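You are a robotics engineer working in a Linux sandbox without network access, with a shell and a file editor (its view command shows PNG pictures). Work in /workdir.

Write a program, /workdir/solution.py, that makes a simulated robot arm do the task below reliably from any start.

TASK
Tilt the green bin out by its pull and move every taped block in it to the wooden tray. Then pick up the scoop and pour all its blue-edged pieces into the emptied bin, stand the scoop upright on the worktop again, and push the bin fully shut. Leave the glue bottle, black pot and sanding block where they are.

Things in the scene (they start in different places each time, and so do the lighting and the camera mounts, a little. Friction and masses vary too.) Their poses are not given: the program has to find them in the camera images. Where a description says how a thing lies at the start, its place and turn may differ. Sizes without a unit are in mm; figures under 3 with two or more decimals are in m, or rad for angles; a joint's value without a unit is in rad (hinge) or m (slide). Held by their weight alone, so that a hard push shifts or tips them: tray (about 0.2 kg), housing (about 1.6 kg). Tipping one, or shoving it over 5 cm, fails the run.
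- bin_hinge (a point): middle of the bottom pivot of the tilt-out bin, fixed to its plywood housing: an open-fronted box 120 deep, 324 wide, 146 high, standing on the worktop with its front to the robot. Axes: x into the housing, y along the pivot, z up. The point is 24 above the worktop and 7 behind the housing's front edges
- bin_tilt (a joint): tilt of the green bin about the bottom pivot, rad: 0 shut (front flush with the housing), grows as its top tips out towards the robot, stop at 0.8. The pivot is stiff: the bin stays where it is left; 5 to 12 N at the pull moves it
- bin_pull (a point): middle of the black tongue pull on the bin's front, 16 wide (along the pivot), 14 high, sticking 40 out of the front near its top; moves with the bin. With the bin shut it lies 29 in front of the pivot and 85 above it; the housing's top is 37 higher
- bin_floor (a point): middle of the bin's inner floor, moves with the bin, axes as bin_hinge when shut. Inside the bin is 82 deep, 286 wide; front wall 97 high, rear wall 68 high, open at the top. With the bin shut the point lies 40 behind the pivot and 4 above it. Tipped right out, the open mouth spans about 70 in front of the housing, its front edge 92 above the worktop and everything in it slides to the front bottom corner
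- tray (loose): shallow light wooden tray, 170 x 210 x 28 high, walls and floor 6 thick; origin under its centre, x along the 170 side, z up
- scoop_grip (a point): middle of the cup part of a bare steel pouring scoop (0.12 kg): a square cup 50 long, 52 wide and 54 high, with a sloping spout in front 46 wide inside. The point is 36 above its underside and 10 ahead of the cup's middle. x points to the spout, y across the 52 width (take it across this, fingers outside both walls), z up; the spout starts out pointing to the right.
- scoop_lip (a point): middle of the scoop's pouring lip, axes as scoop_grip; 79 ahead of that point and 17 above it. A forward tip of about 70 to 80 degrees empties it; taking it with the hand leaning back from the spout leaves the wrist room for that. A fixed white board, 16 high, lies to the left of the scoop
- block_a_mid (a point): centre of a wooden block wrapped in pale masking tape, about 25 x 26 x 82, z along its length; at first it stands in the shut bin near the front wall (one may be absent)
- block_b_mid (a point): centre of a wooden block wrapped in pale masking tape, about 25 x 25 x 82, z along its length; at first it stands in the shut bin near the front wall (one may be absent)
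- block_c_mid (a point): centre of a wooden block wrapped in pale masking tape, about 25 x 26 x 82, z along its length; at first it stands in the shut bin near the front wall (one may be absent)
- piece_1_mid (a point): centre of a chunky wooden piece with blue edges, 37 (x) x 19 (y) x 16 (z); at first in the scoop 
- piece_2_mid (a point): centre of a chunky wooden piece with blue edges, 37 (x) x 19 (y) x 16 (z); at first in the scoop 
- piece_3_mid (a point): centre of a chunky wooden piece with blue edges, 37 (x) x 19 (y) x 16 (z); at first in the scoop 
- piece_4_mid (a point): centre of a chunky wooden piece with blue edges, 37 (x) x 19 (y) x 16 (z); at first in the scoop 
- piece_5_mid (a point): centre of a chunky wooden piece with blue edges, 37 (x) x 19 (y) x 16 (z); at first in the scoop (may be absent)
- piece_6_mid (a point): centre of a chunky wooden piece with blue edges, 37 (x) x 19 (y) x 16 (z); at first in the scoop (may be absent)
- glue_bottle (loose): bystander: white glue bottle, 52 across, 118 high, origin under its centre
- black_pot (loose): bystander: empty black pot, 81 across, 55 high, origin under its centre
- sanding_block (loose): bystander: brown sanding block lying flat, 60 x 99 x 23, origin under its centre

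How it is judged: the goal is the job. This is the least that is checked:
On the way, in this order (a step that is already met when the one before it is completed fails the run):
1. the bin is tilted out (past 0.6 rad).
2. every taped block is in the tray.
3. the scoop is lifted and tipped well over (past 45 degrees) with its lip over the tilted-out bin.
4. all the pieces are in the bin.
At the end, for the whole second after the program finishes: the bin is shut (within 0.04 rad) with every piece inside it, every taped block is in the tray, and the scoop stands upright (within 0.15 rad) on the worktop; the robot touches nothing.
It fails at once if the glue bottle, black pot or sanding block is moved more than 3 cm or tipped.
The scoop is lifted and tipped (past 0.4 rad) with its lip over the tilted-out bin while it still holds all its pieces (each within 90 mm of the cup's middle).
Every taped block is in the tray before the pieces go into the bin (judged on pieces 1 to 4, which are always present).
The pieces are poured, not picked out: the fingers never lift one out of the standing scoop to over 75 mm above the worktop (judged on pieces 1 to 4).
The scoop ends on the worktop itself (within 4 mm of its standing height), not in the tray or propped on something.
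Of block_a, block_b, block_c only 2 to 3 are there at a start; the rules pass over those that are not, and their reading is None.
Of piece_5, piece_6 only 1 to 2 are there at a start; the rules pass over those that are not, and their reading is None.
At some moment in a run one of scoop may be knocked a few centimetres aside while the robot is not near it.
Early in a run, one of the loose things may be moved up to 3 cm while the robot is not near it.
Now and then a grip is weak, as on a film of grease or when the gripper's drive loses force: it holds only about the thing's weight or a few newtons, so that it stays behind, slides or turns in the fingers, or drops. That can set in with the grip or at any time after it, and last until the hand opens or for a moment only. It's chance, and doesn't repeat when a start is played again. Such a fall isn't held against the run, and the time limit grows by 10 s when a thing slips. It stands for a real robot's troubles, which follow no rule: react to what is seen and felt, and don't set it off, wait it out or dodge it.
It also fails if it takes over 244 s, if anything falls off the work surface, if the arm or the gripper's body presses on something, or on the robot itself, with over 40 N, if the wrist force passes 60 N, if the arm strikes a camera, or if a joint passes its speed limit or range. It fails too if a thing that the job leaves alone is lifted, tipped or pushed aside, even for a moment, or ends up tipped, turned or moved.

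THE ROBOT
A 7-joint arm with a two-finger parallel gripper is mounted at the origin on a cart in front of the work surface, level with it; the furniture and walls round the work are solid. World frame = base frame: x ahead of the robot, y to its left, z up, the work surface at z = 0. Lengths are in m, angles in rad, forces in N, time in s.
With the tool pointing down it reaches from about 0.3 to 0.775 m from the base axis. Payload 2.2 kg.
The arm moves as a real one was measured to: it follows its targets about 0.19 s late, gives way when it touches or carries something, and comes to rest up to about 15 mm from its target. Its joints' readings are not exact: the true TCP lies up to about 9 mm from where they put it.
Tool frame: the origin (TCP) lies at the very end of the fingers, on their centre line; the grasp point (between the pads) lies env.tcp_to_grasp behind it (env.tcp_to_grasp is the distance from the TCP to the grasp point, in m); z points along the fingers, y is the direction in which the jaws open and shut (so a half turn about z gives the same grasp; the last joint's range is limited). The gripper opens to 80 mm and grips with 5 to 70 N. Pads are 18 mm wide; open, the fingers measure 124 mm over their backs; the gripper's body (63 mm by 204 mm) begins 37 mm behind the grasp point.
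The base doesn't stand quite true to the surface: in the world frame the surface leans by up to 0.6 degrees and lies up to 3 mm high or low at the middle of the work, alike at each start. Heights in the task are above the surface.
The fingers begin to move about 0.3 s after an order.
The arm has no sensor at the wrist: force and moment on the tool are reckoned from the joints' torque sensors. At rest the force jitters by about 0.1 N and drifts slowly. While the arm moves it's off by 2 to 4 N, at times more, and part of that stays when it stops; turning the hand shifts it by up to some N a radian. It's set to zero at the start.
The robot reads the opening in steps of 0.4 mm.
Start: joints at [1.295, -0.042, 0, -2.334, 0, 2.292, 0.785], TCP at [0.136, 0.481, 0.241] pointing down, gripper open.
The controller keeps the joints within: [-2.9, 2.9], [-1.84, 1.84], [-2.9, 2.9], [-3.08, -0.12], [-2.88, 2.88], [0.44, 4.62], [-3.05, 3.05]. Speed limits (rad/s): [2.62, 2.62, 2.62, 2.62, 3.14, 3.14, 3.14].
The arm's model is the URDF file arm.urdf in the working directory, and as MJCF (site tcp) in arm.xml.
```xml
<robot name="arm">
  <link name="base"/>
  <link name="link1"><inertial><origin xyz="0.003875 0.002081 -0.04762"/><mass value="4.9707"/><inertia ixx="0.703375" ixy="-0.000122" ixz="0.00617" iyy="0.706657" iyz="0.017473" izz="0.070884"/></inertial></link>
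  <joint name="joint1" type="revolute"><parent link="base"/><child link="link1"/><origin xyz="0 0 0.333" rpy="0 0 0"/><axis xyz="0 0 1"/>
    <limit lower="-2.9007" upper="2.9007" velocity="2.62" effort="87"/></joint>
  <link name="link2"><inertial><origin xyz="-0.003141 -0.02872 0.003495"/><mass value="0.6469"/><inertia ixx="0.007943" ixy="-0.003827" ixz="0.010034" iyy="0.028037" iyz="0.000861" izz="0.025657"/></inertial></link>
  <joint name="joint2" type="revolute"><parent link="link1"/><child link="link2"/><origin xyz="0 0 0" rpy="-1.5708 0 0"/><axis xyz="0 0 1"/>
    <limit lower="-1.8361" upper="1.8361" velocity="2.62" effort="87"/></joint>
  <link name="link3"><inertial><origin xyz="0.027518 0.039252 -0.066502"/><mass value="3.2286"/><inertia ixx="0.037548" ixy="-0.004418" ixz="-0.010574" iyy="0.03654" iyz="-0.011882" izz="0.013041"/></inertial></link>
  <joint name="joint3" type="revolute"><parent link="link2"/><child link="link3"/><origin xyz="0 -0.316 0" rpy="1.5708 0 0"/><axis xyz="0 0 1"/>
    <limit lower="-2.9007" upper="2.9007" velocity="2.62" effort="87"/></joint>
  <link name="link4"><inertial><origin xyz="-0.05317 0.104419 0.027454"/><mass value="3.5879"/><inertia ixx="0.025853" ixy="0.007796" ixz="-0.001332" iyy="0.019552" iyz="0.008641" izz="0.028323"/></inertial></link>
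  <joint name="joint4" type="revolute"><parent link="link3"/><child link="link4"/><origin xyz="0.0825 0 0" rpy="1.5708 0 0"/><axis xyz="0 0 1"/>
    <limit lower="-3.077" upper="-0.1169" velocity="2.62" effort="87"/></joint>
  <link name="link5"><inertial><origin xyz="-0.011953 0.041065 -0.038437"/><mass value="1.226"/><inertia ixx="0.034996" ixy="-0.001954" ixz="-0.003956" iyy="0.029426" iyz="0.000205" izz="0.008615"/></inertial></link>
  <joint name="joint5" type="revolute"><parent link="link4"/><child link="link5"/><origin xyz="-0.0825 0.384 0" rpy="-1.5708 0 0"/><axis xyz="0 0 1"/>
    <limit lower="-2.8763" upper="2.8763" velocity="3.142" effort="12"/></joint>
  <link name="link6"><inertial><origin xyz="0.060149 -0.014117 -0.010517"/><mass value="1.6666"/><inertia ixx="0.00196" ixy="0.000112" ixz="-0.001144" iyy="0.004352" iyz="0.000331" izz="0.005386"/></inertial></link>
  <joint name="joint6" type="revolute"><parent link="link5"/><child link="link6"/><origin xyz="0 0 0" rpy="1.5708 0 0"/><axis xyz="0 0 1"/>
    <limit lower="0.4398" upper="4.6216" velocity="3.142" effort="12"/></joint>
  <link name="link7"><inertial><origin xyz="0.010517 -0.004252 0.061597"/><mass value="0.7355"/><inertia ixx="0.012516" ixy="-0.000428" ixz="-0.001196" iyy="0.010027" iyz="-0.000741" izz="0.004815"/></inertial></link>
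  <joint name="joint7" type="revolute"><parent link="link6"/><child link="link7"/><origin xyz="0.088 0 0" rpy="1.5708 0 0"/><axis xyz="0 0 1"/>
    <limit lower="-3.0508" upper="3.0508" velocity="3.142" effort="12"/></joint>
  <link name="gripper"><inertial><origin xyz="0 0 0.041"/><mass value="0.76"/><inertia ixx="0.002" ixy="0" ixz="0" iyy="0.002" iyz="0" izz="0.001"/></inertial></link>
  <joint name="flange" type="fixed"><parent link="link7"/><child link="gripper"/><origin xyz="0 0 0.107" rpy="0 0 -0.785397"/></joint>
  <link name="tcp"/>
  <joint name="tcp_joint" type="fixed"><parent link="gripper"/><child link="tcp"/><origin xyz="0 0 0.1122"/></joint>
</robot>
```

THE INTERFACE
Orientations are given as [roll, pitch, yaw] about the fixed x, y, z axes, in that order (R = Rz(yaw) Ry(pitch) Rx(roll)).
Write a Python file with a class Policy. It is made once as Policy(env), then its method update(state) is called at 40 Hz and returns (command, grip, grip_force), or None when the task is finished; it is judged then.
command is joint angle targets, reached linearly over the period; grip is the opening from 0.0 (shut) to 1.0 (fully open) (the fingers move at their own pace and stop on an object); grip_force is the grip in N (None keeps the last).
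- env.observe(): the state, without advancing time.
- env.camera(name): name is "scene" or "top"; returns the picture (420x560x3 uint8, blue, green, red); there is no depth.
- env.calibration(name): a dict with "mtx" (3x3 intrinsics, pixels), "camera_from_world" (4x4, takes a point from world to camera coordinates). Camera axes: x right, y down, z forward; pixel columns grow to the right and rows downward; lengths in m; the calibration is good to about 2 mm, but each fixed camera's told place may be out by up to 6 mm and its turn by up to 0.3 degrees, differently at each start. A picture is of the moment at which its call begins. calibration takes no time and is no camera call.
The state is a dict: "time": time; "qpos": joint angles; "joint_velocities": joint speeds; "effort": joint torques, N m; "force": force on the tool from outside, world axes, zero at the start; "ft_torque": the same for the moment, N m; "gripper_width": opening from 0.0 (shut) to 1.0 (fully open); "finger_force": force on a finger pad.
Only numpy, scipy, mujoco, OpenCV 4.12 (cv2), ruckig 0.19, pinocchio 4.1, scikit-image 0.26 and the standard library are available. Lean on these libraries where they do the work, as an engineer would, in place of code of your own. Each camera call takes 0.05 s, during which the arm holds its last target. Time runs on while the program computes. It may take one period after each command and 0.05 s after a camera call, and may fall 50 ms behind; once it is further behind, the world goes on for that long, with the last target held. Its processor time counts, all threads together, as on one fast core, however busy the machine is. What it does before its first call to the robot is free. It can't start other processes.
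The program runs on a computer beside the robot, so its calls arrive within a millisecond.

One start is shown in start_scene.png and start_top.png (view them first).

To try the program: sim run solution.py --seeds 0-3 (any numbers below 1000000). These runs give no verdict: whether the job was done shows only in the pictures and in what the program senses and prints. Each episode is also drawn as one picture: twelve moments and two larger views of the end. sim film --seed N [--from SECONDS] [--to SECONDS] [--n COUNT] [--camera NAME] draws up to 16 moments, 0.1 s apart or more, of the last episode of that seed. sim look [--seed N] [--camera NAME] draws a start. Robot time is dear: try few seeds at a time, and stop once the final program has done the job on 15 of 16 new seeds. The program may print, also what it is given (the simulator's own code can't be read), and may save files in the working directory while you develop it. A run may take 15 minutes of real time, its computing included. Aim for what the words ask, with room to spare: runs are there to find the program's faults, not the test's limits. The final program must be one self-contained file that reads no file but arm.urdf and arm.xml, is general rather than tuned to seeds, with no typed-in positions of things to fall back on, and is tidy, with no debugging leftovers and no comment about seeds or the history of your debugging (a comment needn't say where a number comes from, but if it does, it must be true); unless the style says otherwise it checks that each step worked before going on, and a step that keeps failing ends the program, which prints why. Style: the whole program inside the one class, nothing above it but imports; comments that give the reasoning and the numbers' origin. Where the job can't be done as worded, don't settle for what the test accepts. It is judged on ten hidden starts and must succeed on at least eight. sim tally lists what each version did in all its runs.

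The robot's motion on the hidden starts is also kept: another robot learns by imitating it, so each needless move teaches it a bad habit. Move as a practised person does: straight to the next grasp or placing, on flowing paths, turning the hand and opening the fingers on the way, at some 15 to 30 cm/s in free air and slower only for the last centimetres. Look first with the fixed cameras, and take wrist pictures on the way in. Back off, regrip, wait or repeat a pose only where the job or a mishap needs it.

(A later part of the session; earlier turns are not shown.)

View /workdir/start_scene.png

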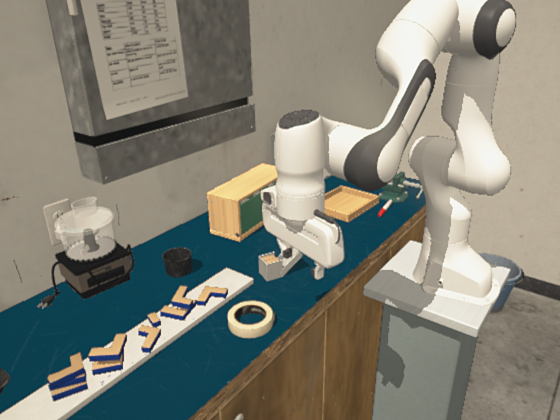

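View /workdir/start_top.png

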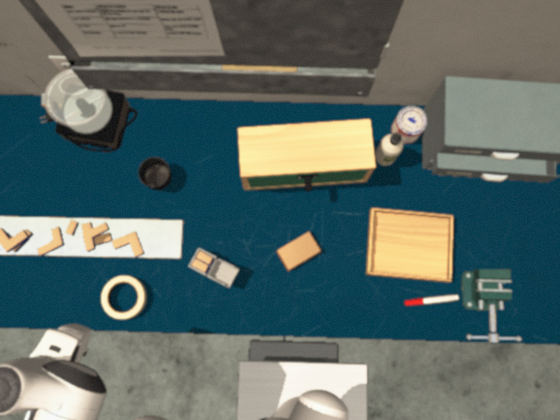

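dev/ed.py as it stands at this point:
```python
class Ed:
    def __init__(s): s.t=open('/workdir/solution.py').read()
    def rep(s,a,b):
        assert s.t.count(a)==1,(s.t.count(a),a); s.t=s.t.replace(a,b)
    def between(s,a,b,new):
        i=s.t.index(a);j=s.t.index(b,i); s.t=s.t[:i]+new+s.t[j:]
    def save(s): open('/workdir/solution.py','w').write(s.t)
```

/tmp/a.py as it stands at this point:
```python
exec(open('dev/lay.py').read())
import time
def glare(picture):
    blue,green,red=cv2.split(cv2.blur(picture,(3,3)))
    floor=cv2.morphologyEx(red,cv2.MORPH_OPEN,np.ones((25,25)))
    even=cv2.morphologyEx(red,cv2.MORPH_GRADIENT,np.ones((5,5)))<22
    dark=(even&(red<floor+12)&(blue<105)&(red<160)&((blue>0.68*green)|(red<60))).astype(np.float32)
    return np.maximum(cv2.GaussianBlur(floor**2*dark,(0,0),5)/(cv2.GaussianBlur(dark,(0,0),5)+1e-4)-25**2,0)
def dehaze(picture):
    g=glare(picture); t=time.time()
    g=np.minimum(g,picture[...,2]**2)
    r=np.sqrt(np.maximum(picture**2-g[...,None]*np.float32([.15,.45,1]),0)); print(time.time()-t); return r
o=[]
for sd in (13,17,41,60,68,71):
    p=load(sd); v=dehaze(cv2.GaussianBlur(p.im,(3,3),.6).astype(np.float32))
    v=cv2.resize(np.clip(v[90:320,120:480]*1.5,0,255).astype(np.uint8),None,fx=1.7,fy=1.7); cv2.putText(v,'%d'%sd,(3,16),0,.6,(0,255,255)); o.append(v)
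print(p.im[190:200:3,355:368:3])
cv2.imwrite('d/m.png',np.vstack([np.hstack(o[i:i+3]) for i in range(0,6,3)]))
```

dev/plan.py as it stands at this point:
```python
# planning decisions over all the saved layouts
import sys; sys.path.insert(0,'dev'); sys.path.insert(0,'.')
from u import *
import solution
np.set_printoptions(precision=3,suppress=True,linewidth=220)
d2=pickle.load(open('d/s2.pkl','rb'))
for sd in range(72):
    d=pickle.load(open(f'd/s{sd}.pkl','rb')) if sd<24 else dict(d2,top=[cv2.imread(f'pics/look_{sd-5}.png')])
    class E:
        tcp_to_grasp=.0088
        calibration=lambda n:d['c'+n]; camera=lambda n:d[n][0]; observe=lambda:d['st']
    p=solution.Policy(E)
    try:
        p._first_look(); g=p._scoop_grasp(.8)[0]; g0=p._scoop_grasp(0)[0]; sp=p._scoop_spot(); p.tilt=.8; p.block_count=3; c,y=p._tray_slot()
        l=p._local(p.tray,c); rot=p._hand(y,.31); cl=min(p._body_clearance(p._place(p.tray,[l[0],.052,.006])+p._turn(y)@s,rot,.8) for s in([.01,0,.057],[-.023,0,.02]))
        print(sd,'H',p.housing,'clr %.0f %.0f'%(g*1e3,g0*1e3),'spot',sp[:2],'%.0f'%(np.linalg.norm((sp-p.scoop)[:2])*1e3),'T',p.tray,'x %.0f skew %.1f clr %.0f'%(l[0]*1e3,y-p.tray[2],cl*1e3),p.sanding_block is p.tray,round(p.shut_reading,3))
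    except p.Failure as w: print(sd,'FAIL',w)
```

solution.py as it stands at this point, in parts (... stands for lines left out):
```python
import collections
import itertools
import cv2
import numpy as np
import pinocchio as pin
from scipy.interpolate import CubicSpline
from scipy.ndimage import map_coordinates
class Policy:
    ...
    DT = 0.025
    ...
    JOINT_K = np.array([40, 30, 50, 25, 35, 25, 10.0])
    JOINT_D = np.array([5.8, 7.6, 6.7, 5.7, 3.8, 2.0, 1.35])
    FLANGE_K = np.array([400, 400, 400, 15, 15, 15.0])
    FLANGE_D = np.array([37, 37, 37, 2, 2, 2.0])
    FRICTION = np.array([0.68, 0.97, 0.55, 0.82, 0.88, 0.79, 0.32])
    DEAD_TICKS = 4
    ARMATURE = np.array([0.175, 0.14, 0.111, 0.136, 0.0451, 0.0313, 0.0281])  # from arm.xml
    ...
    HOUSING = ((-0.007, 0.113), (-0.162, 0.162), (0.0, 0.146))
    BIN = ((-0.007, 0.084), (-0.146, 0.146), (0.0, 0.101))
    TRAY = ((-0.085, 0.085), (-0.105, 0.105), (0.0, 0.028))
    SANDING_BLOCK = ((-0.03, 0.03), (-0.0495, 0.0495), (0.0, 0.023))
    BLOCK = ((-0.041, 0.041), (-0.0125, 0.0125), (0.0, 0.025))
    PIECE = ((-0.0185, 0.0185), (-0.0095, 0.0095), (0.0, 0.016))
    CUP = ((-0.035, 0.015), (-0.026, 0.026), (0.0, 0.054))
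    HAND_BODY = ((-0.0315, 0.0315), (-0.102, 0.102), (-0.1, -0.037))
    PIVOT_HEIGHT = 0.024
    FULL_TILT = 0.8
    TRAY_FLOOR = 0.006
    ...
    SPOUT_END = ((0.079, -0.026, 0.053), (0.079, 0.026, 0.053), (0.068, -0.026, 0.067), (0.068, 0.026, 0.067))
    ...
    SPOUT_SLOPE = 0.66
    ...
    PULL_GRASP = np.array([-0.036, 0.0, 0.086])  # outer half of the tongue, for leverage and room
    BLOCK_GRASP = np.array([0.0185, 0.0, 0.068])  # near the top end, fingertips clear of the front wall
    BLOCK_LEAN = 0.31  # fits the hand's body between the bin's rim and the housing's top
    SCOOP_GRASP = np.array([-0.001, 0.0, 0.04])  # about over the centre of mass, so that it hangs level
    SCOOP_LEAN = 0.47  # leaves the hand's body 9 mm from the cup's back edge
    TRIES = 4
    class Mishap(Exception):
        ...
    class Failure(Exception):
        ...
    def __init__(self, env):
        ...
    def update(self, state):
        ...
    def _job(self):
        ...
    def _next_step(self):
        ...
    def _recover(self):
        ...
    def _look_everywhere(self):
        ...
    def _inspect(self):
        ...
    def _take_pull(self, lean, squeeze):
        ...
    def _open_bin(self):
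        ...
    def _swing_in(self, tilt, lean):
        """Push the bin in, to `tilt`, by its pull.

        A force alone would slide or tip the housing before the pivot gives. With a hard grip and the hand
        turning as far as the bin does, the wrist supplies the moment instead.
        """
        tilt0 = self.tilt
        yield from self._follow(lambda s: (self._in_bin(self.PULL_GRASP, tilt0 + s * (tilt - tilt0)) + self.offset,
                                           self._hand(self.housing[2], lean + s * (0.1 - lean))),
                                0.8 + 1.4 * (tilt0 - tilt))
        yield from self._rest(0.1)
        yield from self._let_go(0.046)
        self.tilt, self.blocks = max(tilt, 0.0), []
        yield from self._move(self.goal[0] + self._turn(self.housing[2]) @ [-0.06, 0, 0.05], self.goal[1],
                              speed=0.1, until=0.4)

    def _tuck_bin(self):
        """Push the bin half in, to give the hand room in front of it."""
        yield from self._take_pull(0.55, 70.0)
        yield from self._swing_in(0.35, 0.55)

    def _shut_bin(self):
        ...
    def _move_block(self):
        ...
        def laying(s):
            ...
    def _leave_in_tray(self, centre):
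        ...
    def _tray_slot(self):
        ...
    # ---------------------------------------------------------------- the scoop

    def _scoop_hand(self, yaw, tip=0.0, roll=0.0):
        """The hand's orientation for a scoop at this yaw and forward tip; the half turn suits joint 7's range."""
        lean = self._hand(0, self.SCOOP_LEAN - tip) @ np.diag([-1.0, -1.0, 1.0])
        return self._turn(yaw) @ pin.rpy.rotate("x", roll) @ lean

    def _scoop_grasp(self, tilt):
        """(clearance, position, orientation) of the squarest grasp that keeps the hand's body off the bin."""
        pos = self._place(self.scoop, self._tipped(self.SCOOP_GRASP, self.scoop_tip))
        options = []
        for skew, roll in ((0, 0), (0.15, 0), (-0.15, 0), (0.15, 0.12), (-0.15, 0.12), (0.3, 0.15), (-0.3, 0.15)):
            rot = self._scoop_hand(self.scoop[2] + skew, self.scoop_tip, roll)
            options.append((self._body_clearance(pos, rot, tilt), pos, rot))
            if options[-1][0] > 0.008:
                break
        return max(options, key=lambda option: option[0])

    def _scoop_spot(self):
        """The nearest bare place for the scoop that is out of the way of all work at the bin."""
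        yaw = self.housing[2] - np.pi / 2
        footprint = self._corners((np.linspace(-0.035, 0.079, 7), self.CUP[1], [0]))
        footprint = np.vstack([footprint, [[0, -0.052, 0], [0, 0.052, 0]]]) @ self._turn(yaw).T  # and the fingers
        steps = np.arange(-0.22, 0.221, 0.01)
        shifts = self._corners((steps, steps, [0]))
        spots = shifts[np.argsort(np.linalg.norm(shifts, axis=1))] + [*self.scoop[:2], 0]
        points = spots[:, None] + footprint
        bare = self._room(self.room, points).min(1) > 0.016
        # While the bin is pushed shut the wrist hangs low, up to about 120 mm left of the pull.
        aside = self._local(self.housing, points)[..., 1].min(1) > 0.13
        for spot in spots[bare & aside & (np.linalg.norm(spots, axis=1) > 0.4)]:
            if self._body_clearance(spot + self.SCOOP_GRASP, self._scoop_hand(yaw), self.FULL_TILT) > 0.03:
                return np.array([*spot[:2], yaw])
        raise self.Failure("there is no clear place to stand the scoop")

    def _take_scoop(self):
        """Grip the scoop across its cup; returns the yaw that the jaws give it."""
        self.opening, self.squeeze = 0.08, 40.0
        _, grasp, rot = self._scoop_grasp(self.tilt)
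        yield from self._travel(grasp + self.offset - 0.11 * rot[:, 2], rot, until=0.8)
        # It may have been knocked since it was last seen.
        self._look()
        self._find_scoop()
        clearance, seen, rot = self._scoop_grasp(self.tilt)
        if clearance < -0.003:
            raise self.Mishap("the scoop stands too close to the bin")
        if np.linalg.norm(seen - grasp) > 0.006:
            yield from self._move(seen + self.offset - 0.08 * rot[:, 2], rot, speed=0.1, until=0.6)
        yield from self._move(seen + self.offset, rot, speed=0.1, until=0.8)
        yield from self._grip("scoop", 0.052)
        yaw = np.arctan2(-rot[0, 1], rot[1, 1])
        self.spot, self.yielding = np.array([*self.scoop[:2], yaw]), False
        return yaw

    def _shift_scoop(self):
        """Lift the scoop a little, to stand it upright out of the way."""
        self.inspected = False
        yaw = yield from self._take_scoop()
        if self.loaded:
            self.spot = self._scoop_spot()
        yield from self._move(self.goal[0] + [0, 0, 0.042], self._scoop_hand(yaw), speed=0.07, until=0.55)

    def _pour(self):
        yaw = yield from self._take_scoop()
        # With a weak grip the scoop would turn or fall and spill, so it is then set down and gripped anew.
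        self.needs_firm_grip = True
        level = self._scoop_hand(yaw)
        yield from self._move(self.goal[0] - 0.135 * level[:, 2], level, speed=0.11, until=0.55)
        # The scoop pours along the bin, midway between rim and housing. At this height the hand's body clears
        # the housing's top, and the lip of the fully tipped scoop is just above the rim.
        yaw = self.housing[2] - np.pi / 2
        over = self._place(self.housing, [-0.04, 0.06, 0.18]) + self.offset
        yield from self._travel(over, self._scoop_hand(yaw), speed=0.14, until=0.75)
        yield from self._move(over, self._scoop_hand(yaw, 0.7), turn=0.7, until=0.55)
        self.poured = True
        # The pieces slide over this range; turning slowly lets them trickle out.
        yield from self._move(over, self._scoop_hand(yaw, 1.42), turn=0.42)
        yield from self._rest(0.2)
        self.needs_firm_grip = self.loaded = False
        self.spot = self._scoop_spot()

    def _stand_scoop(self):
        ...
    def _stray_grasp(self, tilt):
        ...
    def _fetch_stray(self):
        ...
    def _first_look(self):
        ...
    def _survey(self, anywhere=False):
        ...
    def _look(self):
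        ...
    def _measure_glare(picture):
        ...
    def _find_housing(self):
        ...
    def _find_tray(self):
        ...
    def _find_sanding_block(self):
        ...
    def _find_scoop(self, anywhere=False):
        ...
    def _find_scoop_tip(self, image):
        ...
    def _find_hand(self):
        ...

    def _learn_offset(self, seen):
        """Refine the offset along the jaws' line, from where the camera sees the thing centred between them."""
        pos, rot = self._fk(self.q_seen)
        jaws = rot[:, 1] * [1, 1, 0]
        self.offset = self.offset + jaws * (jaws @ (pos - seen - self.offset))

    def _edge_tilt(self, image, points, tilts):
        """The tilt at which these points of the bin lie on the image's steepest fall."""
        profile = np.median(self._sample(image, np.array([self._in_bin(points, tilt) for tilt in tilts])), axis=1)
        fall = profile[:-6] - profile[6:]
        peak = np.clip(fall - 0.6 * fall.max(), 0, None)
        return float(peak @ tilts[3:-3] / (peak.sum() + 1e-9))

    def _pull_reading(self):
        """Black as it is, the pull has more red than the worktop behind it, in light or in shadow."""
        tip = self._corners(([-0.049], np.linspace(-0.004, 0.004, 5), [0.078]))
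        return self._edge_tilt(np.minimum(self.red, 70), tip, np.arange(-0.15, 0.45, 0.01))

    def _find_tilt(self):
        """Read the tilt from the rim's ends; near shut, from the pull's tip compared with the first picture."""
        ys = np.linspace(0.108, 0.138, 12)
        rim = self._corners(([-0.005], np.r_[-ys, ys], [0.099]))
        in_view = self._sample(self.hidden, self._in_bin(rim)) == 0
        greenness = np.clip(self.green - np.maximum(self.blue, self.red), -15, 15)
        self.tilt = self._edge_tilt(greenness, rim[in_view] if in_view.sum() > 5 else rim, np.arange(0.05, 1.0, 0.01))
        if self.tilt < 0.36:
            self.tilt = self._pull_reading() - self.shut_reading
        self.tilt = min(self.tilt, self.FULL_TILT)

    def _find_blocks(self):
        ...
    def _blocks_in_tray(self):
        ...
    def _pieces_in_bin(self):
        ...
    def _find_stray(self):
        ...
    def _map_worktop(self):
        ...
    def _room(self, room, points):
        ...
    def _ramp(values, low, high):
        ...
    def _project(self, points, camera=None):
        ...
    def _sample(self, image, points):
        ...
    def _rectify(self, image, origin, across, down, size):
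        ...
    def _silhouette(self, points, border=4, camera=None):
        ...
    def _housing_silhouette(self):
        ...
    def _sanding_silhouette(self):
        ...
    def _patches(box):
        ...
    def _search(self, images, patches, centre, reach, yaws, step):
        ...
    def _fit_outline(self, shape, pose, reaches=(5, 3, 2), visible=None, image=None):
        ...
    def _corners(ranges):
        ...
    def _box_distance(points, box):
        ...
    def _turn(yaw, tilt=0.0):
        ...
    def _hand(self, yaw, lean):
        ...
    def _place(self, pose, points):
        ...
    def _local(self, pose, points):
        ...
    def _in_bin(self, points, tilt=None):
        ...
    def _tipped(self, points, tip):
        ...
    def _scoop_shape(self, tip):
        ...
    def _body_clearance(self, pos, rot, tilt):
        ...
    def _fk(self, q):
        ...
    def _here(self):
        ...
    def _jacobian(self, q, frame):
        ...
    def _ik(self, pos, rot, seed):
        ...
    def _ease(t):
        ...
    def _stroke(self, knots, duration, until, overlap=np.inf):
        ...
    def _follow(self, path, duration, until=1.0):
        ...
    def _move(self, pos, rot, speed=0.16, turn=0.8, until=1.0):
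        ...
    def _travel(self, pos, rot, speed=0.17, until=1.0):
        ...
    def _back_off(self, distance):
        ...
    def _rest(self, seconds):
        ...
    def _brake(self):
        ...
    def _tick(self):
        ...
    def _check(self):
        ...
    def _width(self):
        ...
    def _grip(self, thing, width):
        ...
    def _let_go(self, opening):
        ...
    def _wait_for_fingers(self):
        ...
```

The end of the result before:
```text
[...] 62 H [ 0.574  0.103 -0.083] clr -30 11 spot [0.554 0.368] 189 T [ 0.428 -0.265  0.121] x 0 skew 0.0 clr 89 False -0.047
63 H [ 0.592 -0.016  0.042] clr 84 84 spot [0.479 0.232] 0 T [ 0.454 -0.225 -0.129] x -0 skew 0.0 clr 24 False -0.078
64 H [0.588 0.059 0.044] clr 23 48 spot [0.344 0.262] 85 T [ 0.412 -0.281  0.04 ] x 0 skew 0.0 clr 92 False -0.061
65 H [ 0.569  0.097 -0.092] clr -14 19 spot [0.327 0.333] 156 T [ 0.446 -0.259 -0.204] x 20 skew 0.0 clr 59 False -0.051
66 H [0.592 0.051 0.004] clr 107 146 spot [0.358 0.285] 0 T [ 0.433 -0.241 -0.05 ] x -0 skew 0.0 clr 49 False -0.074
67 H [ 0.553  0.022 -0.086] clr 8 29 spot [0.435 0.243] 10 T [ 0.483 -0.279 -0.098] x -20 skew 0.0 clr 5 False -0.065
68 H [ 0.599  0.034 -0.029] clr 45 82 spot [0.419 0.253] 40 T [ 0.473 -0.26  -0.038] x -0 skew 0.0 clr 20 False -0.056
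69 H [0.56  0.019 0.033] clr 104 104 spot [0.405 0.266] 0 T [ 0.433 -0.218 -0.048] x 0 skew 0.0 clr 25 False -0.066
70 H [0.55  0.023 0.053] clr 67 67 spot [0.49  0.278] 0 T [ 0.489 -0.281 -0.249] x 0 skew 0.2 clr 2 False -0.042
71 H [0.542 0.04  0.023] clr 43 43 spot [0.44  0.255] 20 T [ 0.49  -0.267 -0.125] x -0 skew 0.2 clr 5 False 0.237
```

```bash
cd /workdir && cat > /tmp/a.py <<'E'
exec(open('dev/lay.py').read())
o=[]
for sd in (25,71,41,47):
    p=load(sd); p._first_look()
    u=p._project(p._in_bin([-.049,0,.078])); x,y=u.round().astype(int)
    r=[]
    for im in (p.im,np.dstack([p.blue,p.green,p.red]),np.dstack([p.red]*3)):
        v=cv2.resize(np.clip(im[y-20:y+20,x-24:x+24]*2.,0,255).astype(np.uint8),None,fx=8,fy=8,interpolation=cv2.INTER_CUBIC)
        for t in (0,.1,.2,.3):
            w=(p._project(p._in_bin([-.049,0,.078],t))-[x-24,y-20]+.5)*8; cv2.circle(v,tuple(w.astype(int)),2,(0,0,255),-1)
        cv2.putText(v,'%d %.2f'%(sd,p.shut_reading),(3,16),0,.6,(0,255,255)); r.append(v)
    o.append(np.vstack(r))
cv2.imwrite('d/m.png',np.hstack(o))
E
python3 /tmp/a.py
```

View /workdir/d/m.png

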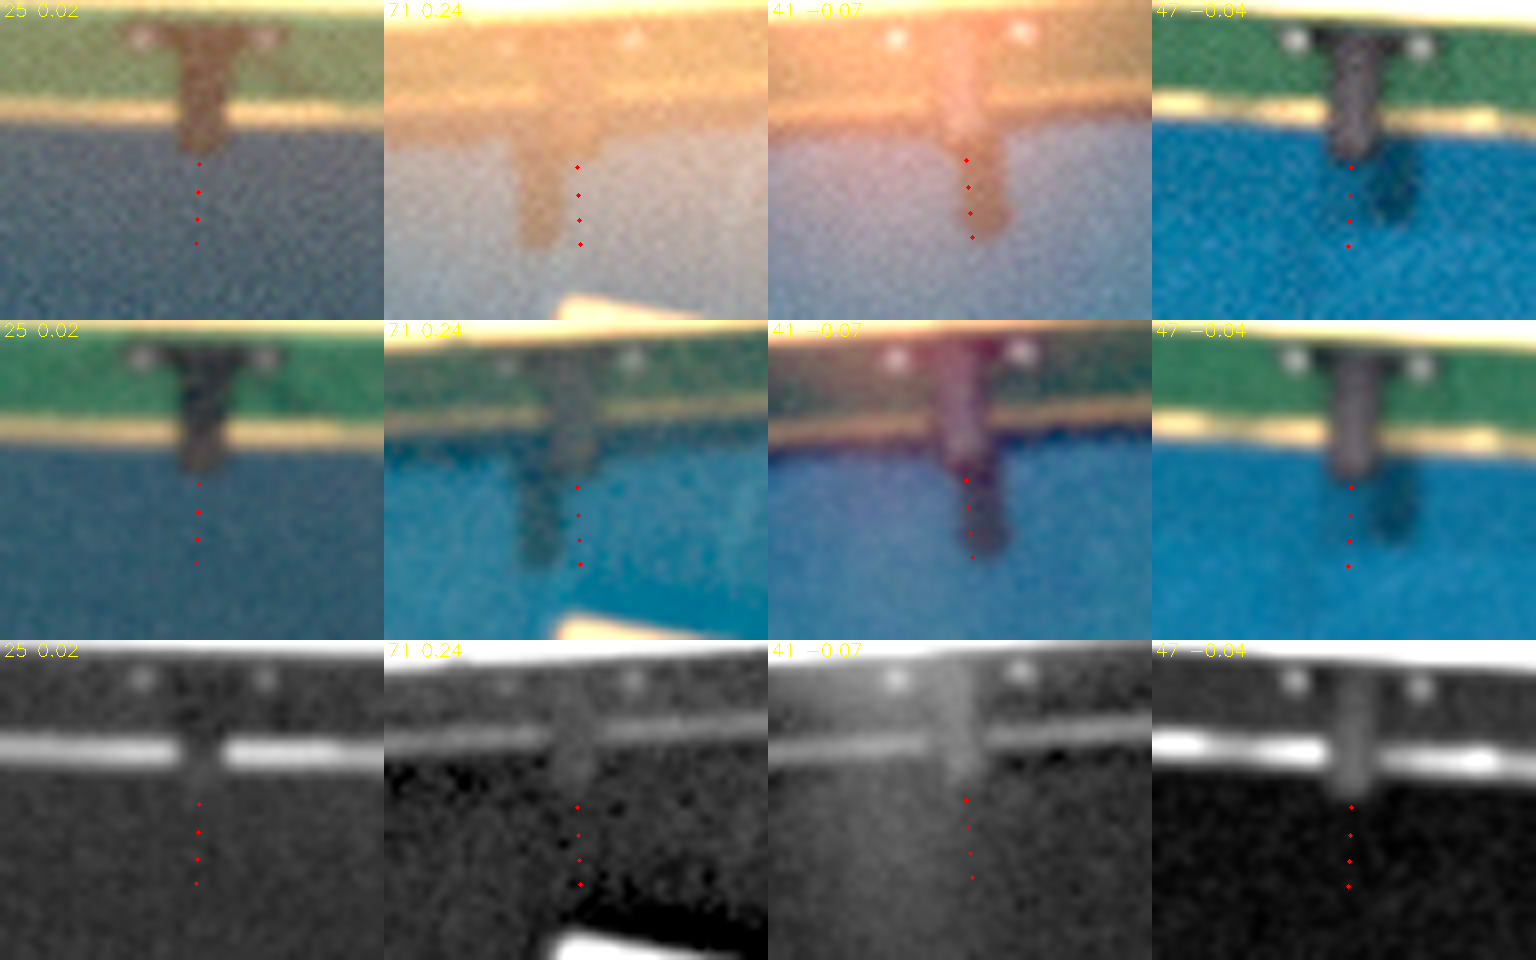

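```bash
cd /workdir && cat > /tmp/e.py <<'E'
import sys; sys.path.insert(0,'dev')
from ed import Ed
e=Ed()
e.between('    def _edge_tilt','    def _find_tilt','''    def _edge_tilt(self, image, points, tilts, share=1.0):
        """The tilt at which these points of the bin lie on the first fall that has this share of the steepest."""
        profile = np.median(self._sample(image, np.array([self._in_bin(points, tilt) for tilt in tilts])), axis=1)
        fall = profile[:-6] - profile[6:]
        first = np.argmax(fall >= share * fall.max())
        top = first + np.argmax(fall[first:first + 6])
        peak = np.clip(fall - 0.6 * fall[top], 0, None) * (np.abs(np.arange(len(fall)) - top) < 6)
        return float(peak @ tilts[3:-3] / (peak.sum() + 1e-9))

    def _pull_reading(self):
        """The pull is grey against the blue worktop. The end of its shadow may make a second, later edge."""
        tip = self._corners(([-0.049], np.linspace(-0.005, 0.005, 7), [0.078]))
        return self._edge_tilt(np.minimum(self.red - 0.5 * self.blue, 30), tip, np.arange(-0.13, 0.45, 0.01), 0.55)

''')
e.save()
E
python3 /tmp/e.py; cat > /tmp/a.py <<'E'
exec(open('dev/lay.py').read())
r=[]
for sd in range(72):
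    p=load(sd); p._first_look(); r.append(p.shut_reading)
print(np.array(r).reshape(-1,8))
import glob
for f in sorted(glob.glob('d/r?.pkl'))+sorted(glob.glob('d/old/r?.pkl')):
    d=pickle.load(open(f,'rb')); pics=[q for q in d['pics'] if q['cam']=='top']; cur=[pics[0]]
    class E:
        tcp_to_grasp=.0088
        calibration=lambda n:d['c'+n]; camera=lambda n:cur[0]['im']; observe=lambda:cur[0]['st']
    p=solution.Policy(E); p._first_look(); o=[]
    for q in pics[1:]:
        cur[0]=q; p._look(); p._find_housing(); p._find_tilt(); o.append(p.tilt)
    print(f,round(p.shut_reading,3),np.array(o).round(2),round(o[-1],3))
E
python3 /tmp/a.py
```

```text
[[-0.051 -0.049 -0.047 -0.051 -0.055 -0.059 -0.052 -0.056]
 [-0.052 -0.06  -0.05  -0.045 -0.053 -0.047 -0.05  -0.056]
 [-0.045 -0.053 -0.059 -0.038 -0.044 -0.037 -0.047 -0.047]
 [-0.027 -0.044 -0.042 -0.052 -0.03  -0.043 -0.058 -0.042]
 [-0.04  -0.046 -0.035 -0.043 -0.052 -0.045 -0.024 -0.043]
 [-0.04  -0.042 -0.045 -0.045 -0.031 -0.035 -0.022 -0.023]
 [-0.061 -0.044 -0.056 -0.034 -0.034 -0.036 -0.051 -0.039]
 [-0.045 -0.043 -0.039 -0.052 -0.035 -0.027 -0.034 -0.052]
 [-0.042 -0.038 -0.056 -0.052 -0.054 -0.055 -0.04  -0.03 ]]
d/r0.pkl -0.053 [ 0.05  0.05  0.8   0.78  0.79  0.79  0.79  0.79  0.79  0.79  0.79  0.05 -0.    0.  ] 0.003
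d/r1.pkl -0.042 [0.04 0.04 0.8  0.8  0.8  0.79 0.8  0.79 0.79 0.8  0.8  0.04 0.   0.  ] 0.004
d/r2.pkl -0.05 [-0.   -0.   -0.    0.05  0.05  0.8   0.79  0.8   0.79  0.8   0.8 ] 0.8
d/r3.pkl -0.053 [0.05 0.05 0.75 0.75 0.75 0.75 0.75 0.75 0.76 0.75 0.77 0.77 0.44 0.45 0.44 0.44] 0.442
d/r4.pkl -0.055 [ 0.05  0.05  0.75  0.77  0.79  0.8   0.8   0.8   0.8   0.8   0.8   0.8   0.8   0.05  0.05 -0.01 -0.01] -0.006
d/r5.pkl -0.058 [ 0.06  0.06  0.8   0.8   0.8   0.8   0.8   0.8   0.8   0.8   0.8   0.8   0.06  0.06 -0.   -0.  ] -0.004
d/r6.pkl -0.057 [0.06 0.06 0.8  0.8  0.8  0.8  0.8  0.8  0.8  0.8  0.8  0.8  0.06 0.06 0.   0.01] 0.006
d/r7.pkl -0.055 [-0.   -0.    0.    0.05  0.05  0.8   0.8   0.8   0.8   0.8   0.8   0.8   0.8   0.8   0.8   0.05  0.05  0.    0.01] 0.006
d/r8.pkl -0.052 [0.   0.   0.   0.05 0.05 0.8  0.8  0.8  0.8  0.8 ] 0.8
d/r9.pkl -0.059 [ 0.06  0.06  0.8   0.8   0.8   0.8   0.8   0.8   0.8   0.8   0.8   0.8   0.8   0.06  0.06  0.   -0.01] -0.008
d/old/r0.pkl -0.053 [ 0.05  0.8   0.8   0.8   0.8   0.8   0.8   0.8   0.8   0.8   0.8   0.05  0.05  0.   -0.  ] -0.002
d/old/r1.pkl -0.042 [0.04 0.79 0.8  0.8  0.8  0.8  0.8  0.8  0.8  0.8  0.8  0.04 0.04 0.09 0.08] 0.084
d/old/r2.pkl -0.05 [-0.    0.   -0.    0.05  0.05  0.8   0.8   0.8   0.8   0.8   0.8   0.8   0.8   0.8   0.8   0.8   0.05  0.05  0.01  0.01] 0.007
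d/old/r3.pkl -0.053 [0.05 0.05 0.75 0.75 0.75 0.75 0.75 0.75 0.76 0.75 0.77 0.77 0.44 0.45 0.44 0.44] 0.442
d/old/r4.pkl -0.055 [ 0.05  0.05  0.75  0.77  0.79  0.8   0.8   0.8   0.8   0.8   0.8   0.8   0.8   0.05  0.05 -0.01 -0.01] -0.006
d/old/r5.pkl -0.058 [ 0.06  0.06  0.8   0.8   0.8   0.8   0.8   0.8   0.8   0.8   0.8   0.8   0.06  0.06 -0.   -0.  ] -0.004
d/old/r6.pkl -0.057 [0.06 0.06 0.8  0.8  0.8  0.8  0.8  0.8  0.8  0.8  0.8  0.8  0.06 0.06 0.   0.01] 0.006
d/old/r7.pkl -0.055 [-0.   -0.    0.    0.05  0.05  0.8   0.8   0.8   0.8   0.8   0.8   0.8   0.8   0.8   0.8   0.05  0.05  0.    0.01] 0.006
d/old/r8.pkl -0.052 [0.   0.   0.   0.05 0.05 0.8  0.8  0.8  0.8  0.8 ] 0.8
d/old/r9.pkl -0.059 [ 0.06  0.06  0.8   0.8   0.8   0.8   0.8   0.8   0.8   0.8   0.8   0.8   0.8   0.06  0.06  0.   -0.01] -0.008
```

```bash
cd /workdir && cat > /tmp/e.py <<'E'
import sys; sys.path.insert(0,'dev')
from ed import Ed
e=Ed()
e.between('    def _scoop_grasp','    def _scoop_spot','''    def _scoop_grasp(self, tilt):
        """(clearance, position, orientation) of the squarest grasp that keeps the hand's body off the bin.

        The open jaws leave 14 mm to either side, and square the scoop up as they close. So the hand may come in
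        a little skewed, rolled towards the robot, or short of the middle.
        """
        options = []
        for skew, roll, short in ((0, 0, 0), (0.15, 0, 0), (-0.15, 0, 0), (0.15, 0.12, 0), (-0.15, 0.12, 0),
                                  (0.3, 0.15, 0), (-0.3, 0.15, 0), (0, 0.25, 0.006)):
            pos = self._place(self.scoop, self._tipped(self.SCOOP_GRASP, self.scoop_tip) - [0, short, 0])
            rot = self._scoop_hand(self.scoop[2] + skew, self.scoop_tip, roll)
            options.append((self._body_clearance(pos, rot, tilt), pos, rot))
            if options[-1][0] > 0.008:
                break
        return max(options, key=lambda option: option[0])

''')
e.rep("steps = np.arange(-0.22, 0.221, 0.01)","steps = np.arange(-0.26, 0.261, 0.01)")
e.rep('''        aside = self._local(self.housing, points)[..., 1].min(1) > 0.13
''','''        x, y, _ = self._local(self.housing, points).T
        aside = (y.min(0) > 0.13) & (x.max(0) < -0.06)
''')
e.rep('"""The nearest bare place for the scoop that is out of the way of all work at the bin."""','"""The nearest bare place for the scoop, in front of the housing and out of the way of all work there."""')
e.rep('''"""Grip the scoop across its cup; returns the yaw that the jaws give it."""''','''"""Grip the scoop across its cup; returns the hand's orientation in which to lift it."""''')
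e.rep('''        if clearance < -0.003:
            raise self.Mishap("the scoop stands too''','''        # The clearance is reckoned with a box round the hand, whose real corners are well rounded.
        if clearance < (-0.003 if self.tilt > 0.68 else -0.01):
            raise self.Mishap("the scoop stands too''')
e.rep('''        self.spot, self.yielding = np.array([*self.scoop[:2], yaw]), False
        return yaw
''','''        self.spot, self.yielding = np.array([*self.scoop[:2], yaw]), False
        return self._scoop_hand(yaw, roll=np.arcsin(rot[2, 1]))
''')
e.rep('''        yaw = yield from self._take_scoop()
        if self.loaded:''','''        rot = yield from self._take_scoop()
        if self.loaded:''')
e.rep('''self._move(self.goal[0] + [0, 0, 0.042], self._scoop_hand(yaw), speed=0.07''','''self._move(self.goal[0] - 0.05 * rot[:, 2], rot, speed=0.08''')
e.rep('''        yaw = yield from self._take_scoop()
        # With''','''        rot = yield from self._take_scoop()
        # With''')
e.rep('''        level = self._scoop_hand(yaw)
        yield from self._move(self.goal[0] - 0.135 * level[:, 2], level,''','''        yield from self._move(self.goal[0] - 0.135 * rot[:, 2], rot,''')
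e.rep('''        """Push the bin half in, to give the hand room in front of it."""
        yield from self._take_pull(0.55, 70.0)
        yield from self._swing_in(0.35, 0.55)
''','''        """Push the bin in, to give the hand room in front of it; only half way if a piece is to go into it."""
        lean = self.tilt + 0.1
        yield from self._take_pull(lean, 70.0)
        yield from self._swing_in(0.35 if self.stray and self.poured else 0.0, lean)
''')
e.rep('''                                           self._hand(self.housing[2], lean + s * (0.1 - lean))),''','''                                           self._hand(self.housing[2], lean + s * (max(tilt, 0) + 0.1 - lean))),''')
e.save()
E
python3 /tmp/e.py; python3 dev/plan.py | awk '{print}' | cut -c1-75 | awk '{ if ($0 ~ /FAIL/ || $0 ~ /clr (-|[0-9] )/ || $NF+0>0) print}' | head -80; python3 - <<'E'
exec(open('/workdir/dev/lay.py').read())
p=load(0); print(p._scoop_hand(-1.5,.3,.2))
E
```

```text
2 H [ 0.606  0.09  -0.102] clr -5 34 spot [0.326 0.339] 177 T [ 0.465 -0.26
7 H [ 0.603  0.066 -0.066] clr -0 40 spot [0.351 0.294] 135 T [ 0.488 -0.31
8 H [0.576 0.119 0.064] clr -6 30 spot [0.326 0.32 ] 113 T [ 0.492 -0.323 -
12 H [ 0.612  0.078 -0.084] clr -4 21 spot [0.343 0.312] 175 T [ 0.437 -0.3
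13 H [0.569 0.102 0.065] clr -29 13 spot [0.35 0.3 ] 158 T [ 0.453 -0.227  
17 H [ 0.555  0.069 -0.064] clr 4 37 spot [0.337 0.301] 120 T [ 0.502 -0.27
18 H [ 0.576  0.091 -0.103] clr -6 31 spot [0.323 0.334] 208 T [ 0.482 -0.2
23 FAIL there is no clear place to stand the scoop
32 H [ 0.597  0.081 -0.076] clr -16 11 spot [0.342 0.319] 170 T [ 0.496 -0.
33 H [ 0.56   0.068 -0.186] clr -9 29 spot [0.339 0.327] 142 T [ 0.396 -0.2
35 H [ 0.594  0.062 -0.075] clr 9 21 spot [0.355 0.295] 144 T [ 0.415 -0.24
37 H [ 0.615  0.001 -0.005] clr 8 70 spot [0.438 0.213] 30 T [ 0.452 -0.26 
48 H [0.553 0.045 0.035] clr -25 -15 spot [0.432 0.251] 67 T [ 0.461 -0.253
50 H [0.607 0.064 0.063] clr 8 56 spot [0.377 0.259] 89 T [ 0.449 -0.285 -0
58 H [ 0.58   0.076 -0.115] clr 8 38 spot [0.363 0.316] 103 T [ 0.453 -0.28
60 H [0.569 0.035 0.077] clr -32 -8 spot [0.438 0.237] 73 T [ 0.462 -0.246 
62 H [ 0.574  0.103 -0.083] clr -29 11 spot [0.314 0.338] 191 T [ 0.428 -0.
65 H [ 0.569  0.097 -0.092] clr -13 19 spot [0.327 0.333] 156 T [ 0.446 -0.
67 H [ 0.553  0.022 -0.086] clr 8 29 spot [0.435 0.243] 10 T [ 0.483 -0.279
[[-0.036  0.978  0.207]
 [ 0.985  0.069 -0.155]
 [-0.166  0.199 -0.966]]
```

```bash
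cd /workdir && cat > /tmp/a.py <<'E'
exec(open('dev/lay.py').read())
o=[]
for sd in (23,48,62,18):
    p=load(sd); p._first_look(); v=p.im.copy()
    def poly(P,c): cv2.polylines(v,[cv2.convexHull(p._project(P).round().astype(np.int32))],True,c)
    poly(p._place(p.housing,p._corners(((-.4,-.06),(.13,.4),[0]))),(0,255,0))
    c,pos,rot=p._scoop_grasp(0); print(sd,c,p.scoop,p._local(p.housing,pos)); poly(p.body_points@rot.T+pos,(0,0,255))
    try: poly(p._place(p._scoop_spot(),p._scoop_shape(0)),(0,255,255))
    except Exception: pass
    o.append(cv2.resize(v[110:340,60:380],None,fx=2.5,fy=2.5))
cv2.imwrite('d/m.png',np.vstack([np.hstack(o[:2]),np.hstack(o[2:])]))
E
python3 /tmp/a.py
```

View /workdir/d/m.png

```text
23 0.006331183141004878 [ 0.485  0.191 -1.834] [-0.114  0.071  0.04 ]
48 -0.01530999823321344 [ 0.462  0.191 -2.052] [-0.085  0.151  0.04 ]
62 0.011237885609746815 [ 0.454  0.208 -2.097] [-0.128  0.095  0.04 ]
18 0.03133977105593497 [ 0.443  0.164 -1.467] [-0.14  0.06  0.04]
```

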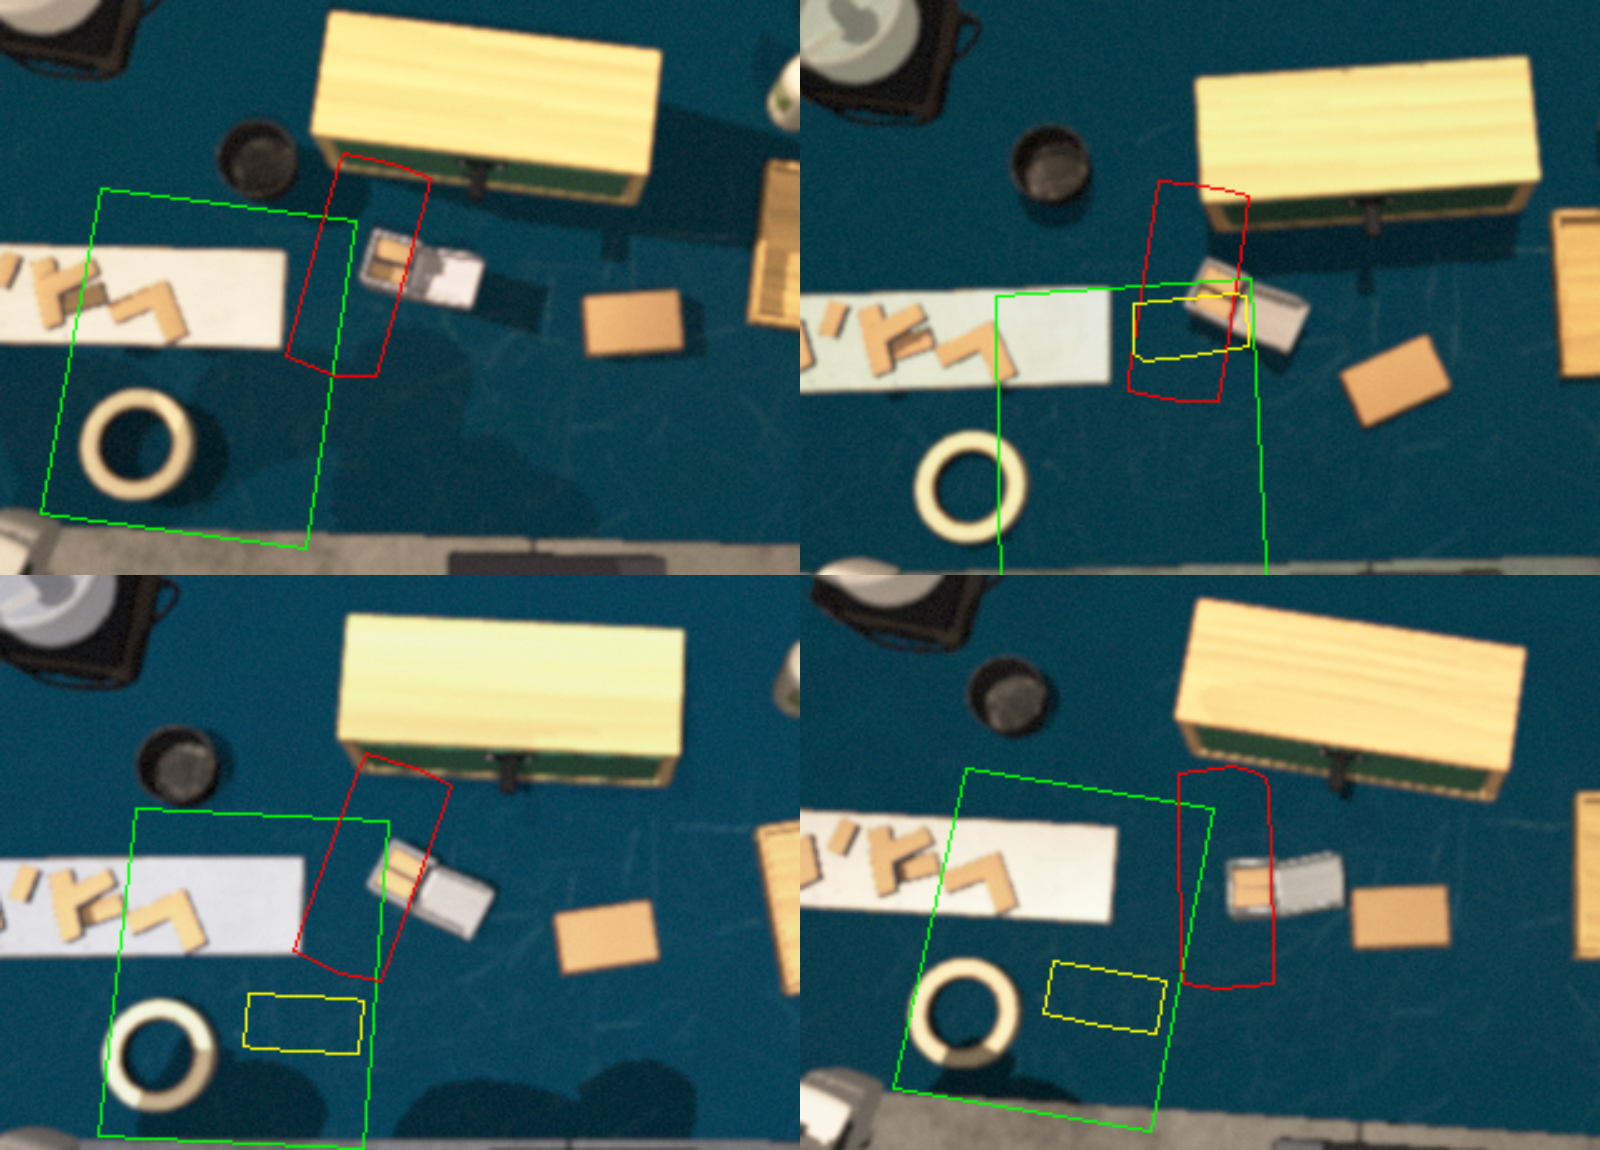

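```bash
cd /workdir && cat > /tmp/e.py <<'E'
import sys; sys.path.insert(0,'dev')
from ed import Ed
e=Ed()
e.rep('''        for skew, roll, short in ((0, 0, 0), (0.15, 0, 0), (-0.15, 0, 0), (0.15, 0.12, 0), (-0.15, 0.12, 0),
                                  (0.3, 0.15, 0), (-0.3, 0.15, 0), (0, 0.25, 0.006)):
            pos = self._place(self.scoop, self._tipped(self.SCOOP_GRASP, self.scoop_tip) - [0, short, 0])
            rot = self._scoop_hand(self.scoop[2] + skew, self.scoop_tip, roll)
''','''        ways = ((0, 0, 0), (0.15, 0, 0), (0.15, 0.12, 0), (0.3, 0.15, 0), (0.2, 0.25, 0.005))
        for (skew, roll, short), side in itertools.product(ways, (1, -1)):
            pos = self._place(self.scoop, self._tipped(self.SCOOP_GRASP - [short, short, 0], self.scoop_tip))
            rot = self._scoop_hand(self.scoop[2] + side * skew, self.scoop_tip, roll)
''')
e.between('        spots = shifts[np.argsort','        raise self.Failure("there is no clear','''        spots = shifts + [*self.scoop[:2], 0]
        points = spots[:, None] + footprint
        x, y, _ = self._local(self.housing, points).T
        usable = (self._room(self.room, points).min(1) > 0.016) & (x.max(0) < -0.06) & (np.hypot(*spots.T[:2]) > 0.4)
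        # While the bin is pushed shut the wrist hangs low, up to about 120 mm left of the pull.
        cost = np.linalg.norm(shifts, axis=1) + 10 * np.maximum(0.13 - y.min(0), 0)
        for spot in spots[usable][np.argsort(cost[usable])]:
            if self._body_clearance(spot + self.SCOOP_GRASP, self._scoop_hand(yaw), self.FULL_TILT) > 0.03:
                return np.array([*spot[:2], yaw])
''')
e.rep('''        lean = self.tilt + 0.1
        yield from self._take_pull(lean, 70.0)
        yield from self._swing_in(0.35 if self.stray and self.poured else 0.0, lean)
''','''        yield from self._take_pull(0.55, 70.0)
        yield from self._swing_in(0.35 if self.stray and self.poured else 0.1, 0.55)
''')
e.rep("lean + s * (max(tilt, 0) + 0.1 - lean)","lean + s * (0.1 - lean)")
e.rep("else -0.01):","else -0.012):")
e.save()
E
python3 /tmp/e.py; cat > dev/plan2.py <<'E'
exec(open('dev/lay.py').read())
for sd in range(72):
    p=load(sd)
    try:
        p._first_look(); g=p._scoop_grasp(.8)[0]; g0=p._scoop_grasp(0)[0]; sp=p._scoop_spot(); y=p._local(p.housing,p._place(sp,[.079,0,0]))[1]
        if g<.012 or y<.129: print(sd,'clr %.0f %.0f'%(g*1e3,g0*1e3),sp,'%.0f'%(np.linalg.norm((sp-p.scoop)[:2])*1e3),'tip y %.3f'%y)
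    except p.Failure as w: print(sd,'FAIL',w)
E
python3 dev/plan2.py
```

```text
0 clr 19 28 [ 0.466  0.263 -1.693] 0 tip y 0.119
2 clr 2 34 [ 0.326  0.329 -1.673] 170 tip y 0.130
7 clr 3 40 [ 0.351  0.294 -1.637] 135 tip y 0.132
8 clr 1 30 [ 0.326  0.32  -1.506] 113 tip y 0.138
12 clr -3 21 [ 0.343  0.312 -1.655] 175 tip y 0.132
13 clr -23 13 [ 0.35   0.3   -1.506] 158 tip y 0.134
17 clr 5 37 [ 0.337  0.301 -1.634] 120 tip y 0.139
18 clr 0 31 [ 0.323  0.334 -1.674] 208 tip y 0.137
23 clr -34 12 [ 0.295  0.341 -1.67 ] 242 tip y 0.121
32 clr -8 11 [ 0.342  0.319 -1.646] 170 tip y 0.139
33 clr -1 29 [ 0.339  0.327 -1.757] 142 tip y 0.134
35 clr 9 21 [ 0.495  0.275 -1.646] 63 tip y 0.126
37 clr 8 70 [ 0.438  0.213 -1.576] 30 tip y 0.132
41 clr 10 48 [ 0.335  0.293 -1.531] 106 tip y 0.133
48 clr -25 -12 [ 0.432  0.251 -1.536] 67 tip y 0.132
50 clr 8 56 [ 0.387  0.259 -1.508] 85 tip y 0.130
57 clr 12 67 [ 0.417  0.259 -1.767] 60 tip y 0.133
58 clr 8 38 [ 0.363  0.316 -1.686] 103 tip y 0.135
60 clr -27 -8 [ 0.438  0.237 -1.493] 73 tip y 0.133
61 clr 12 56 [ 0.429  0.231 -1.534] 40 tip y 0.133
62 clr -23 11 [ 0.314  0.338 -1.653] 191 tip y 0.134
65 clr -12 19 [ 0.327  0.333 -1.662] 156 tip y 0.134
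67 clr 8 29 [ 0.435  0.243 -1.657] 10 tip y 0.131
```

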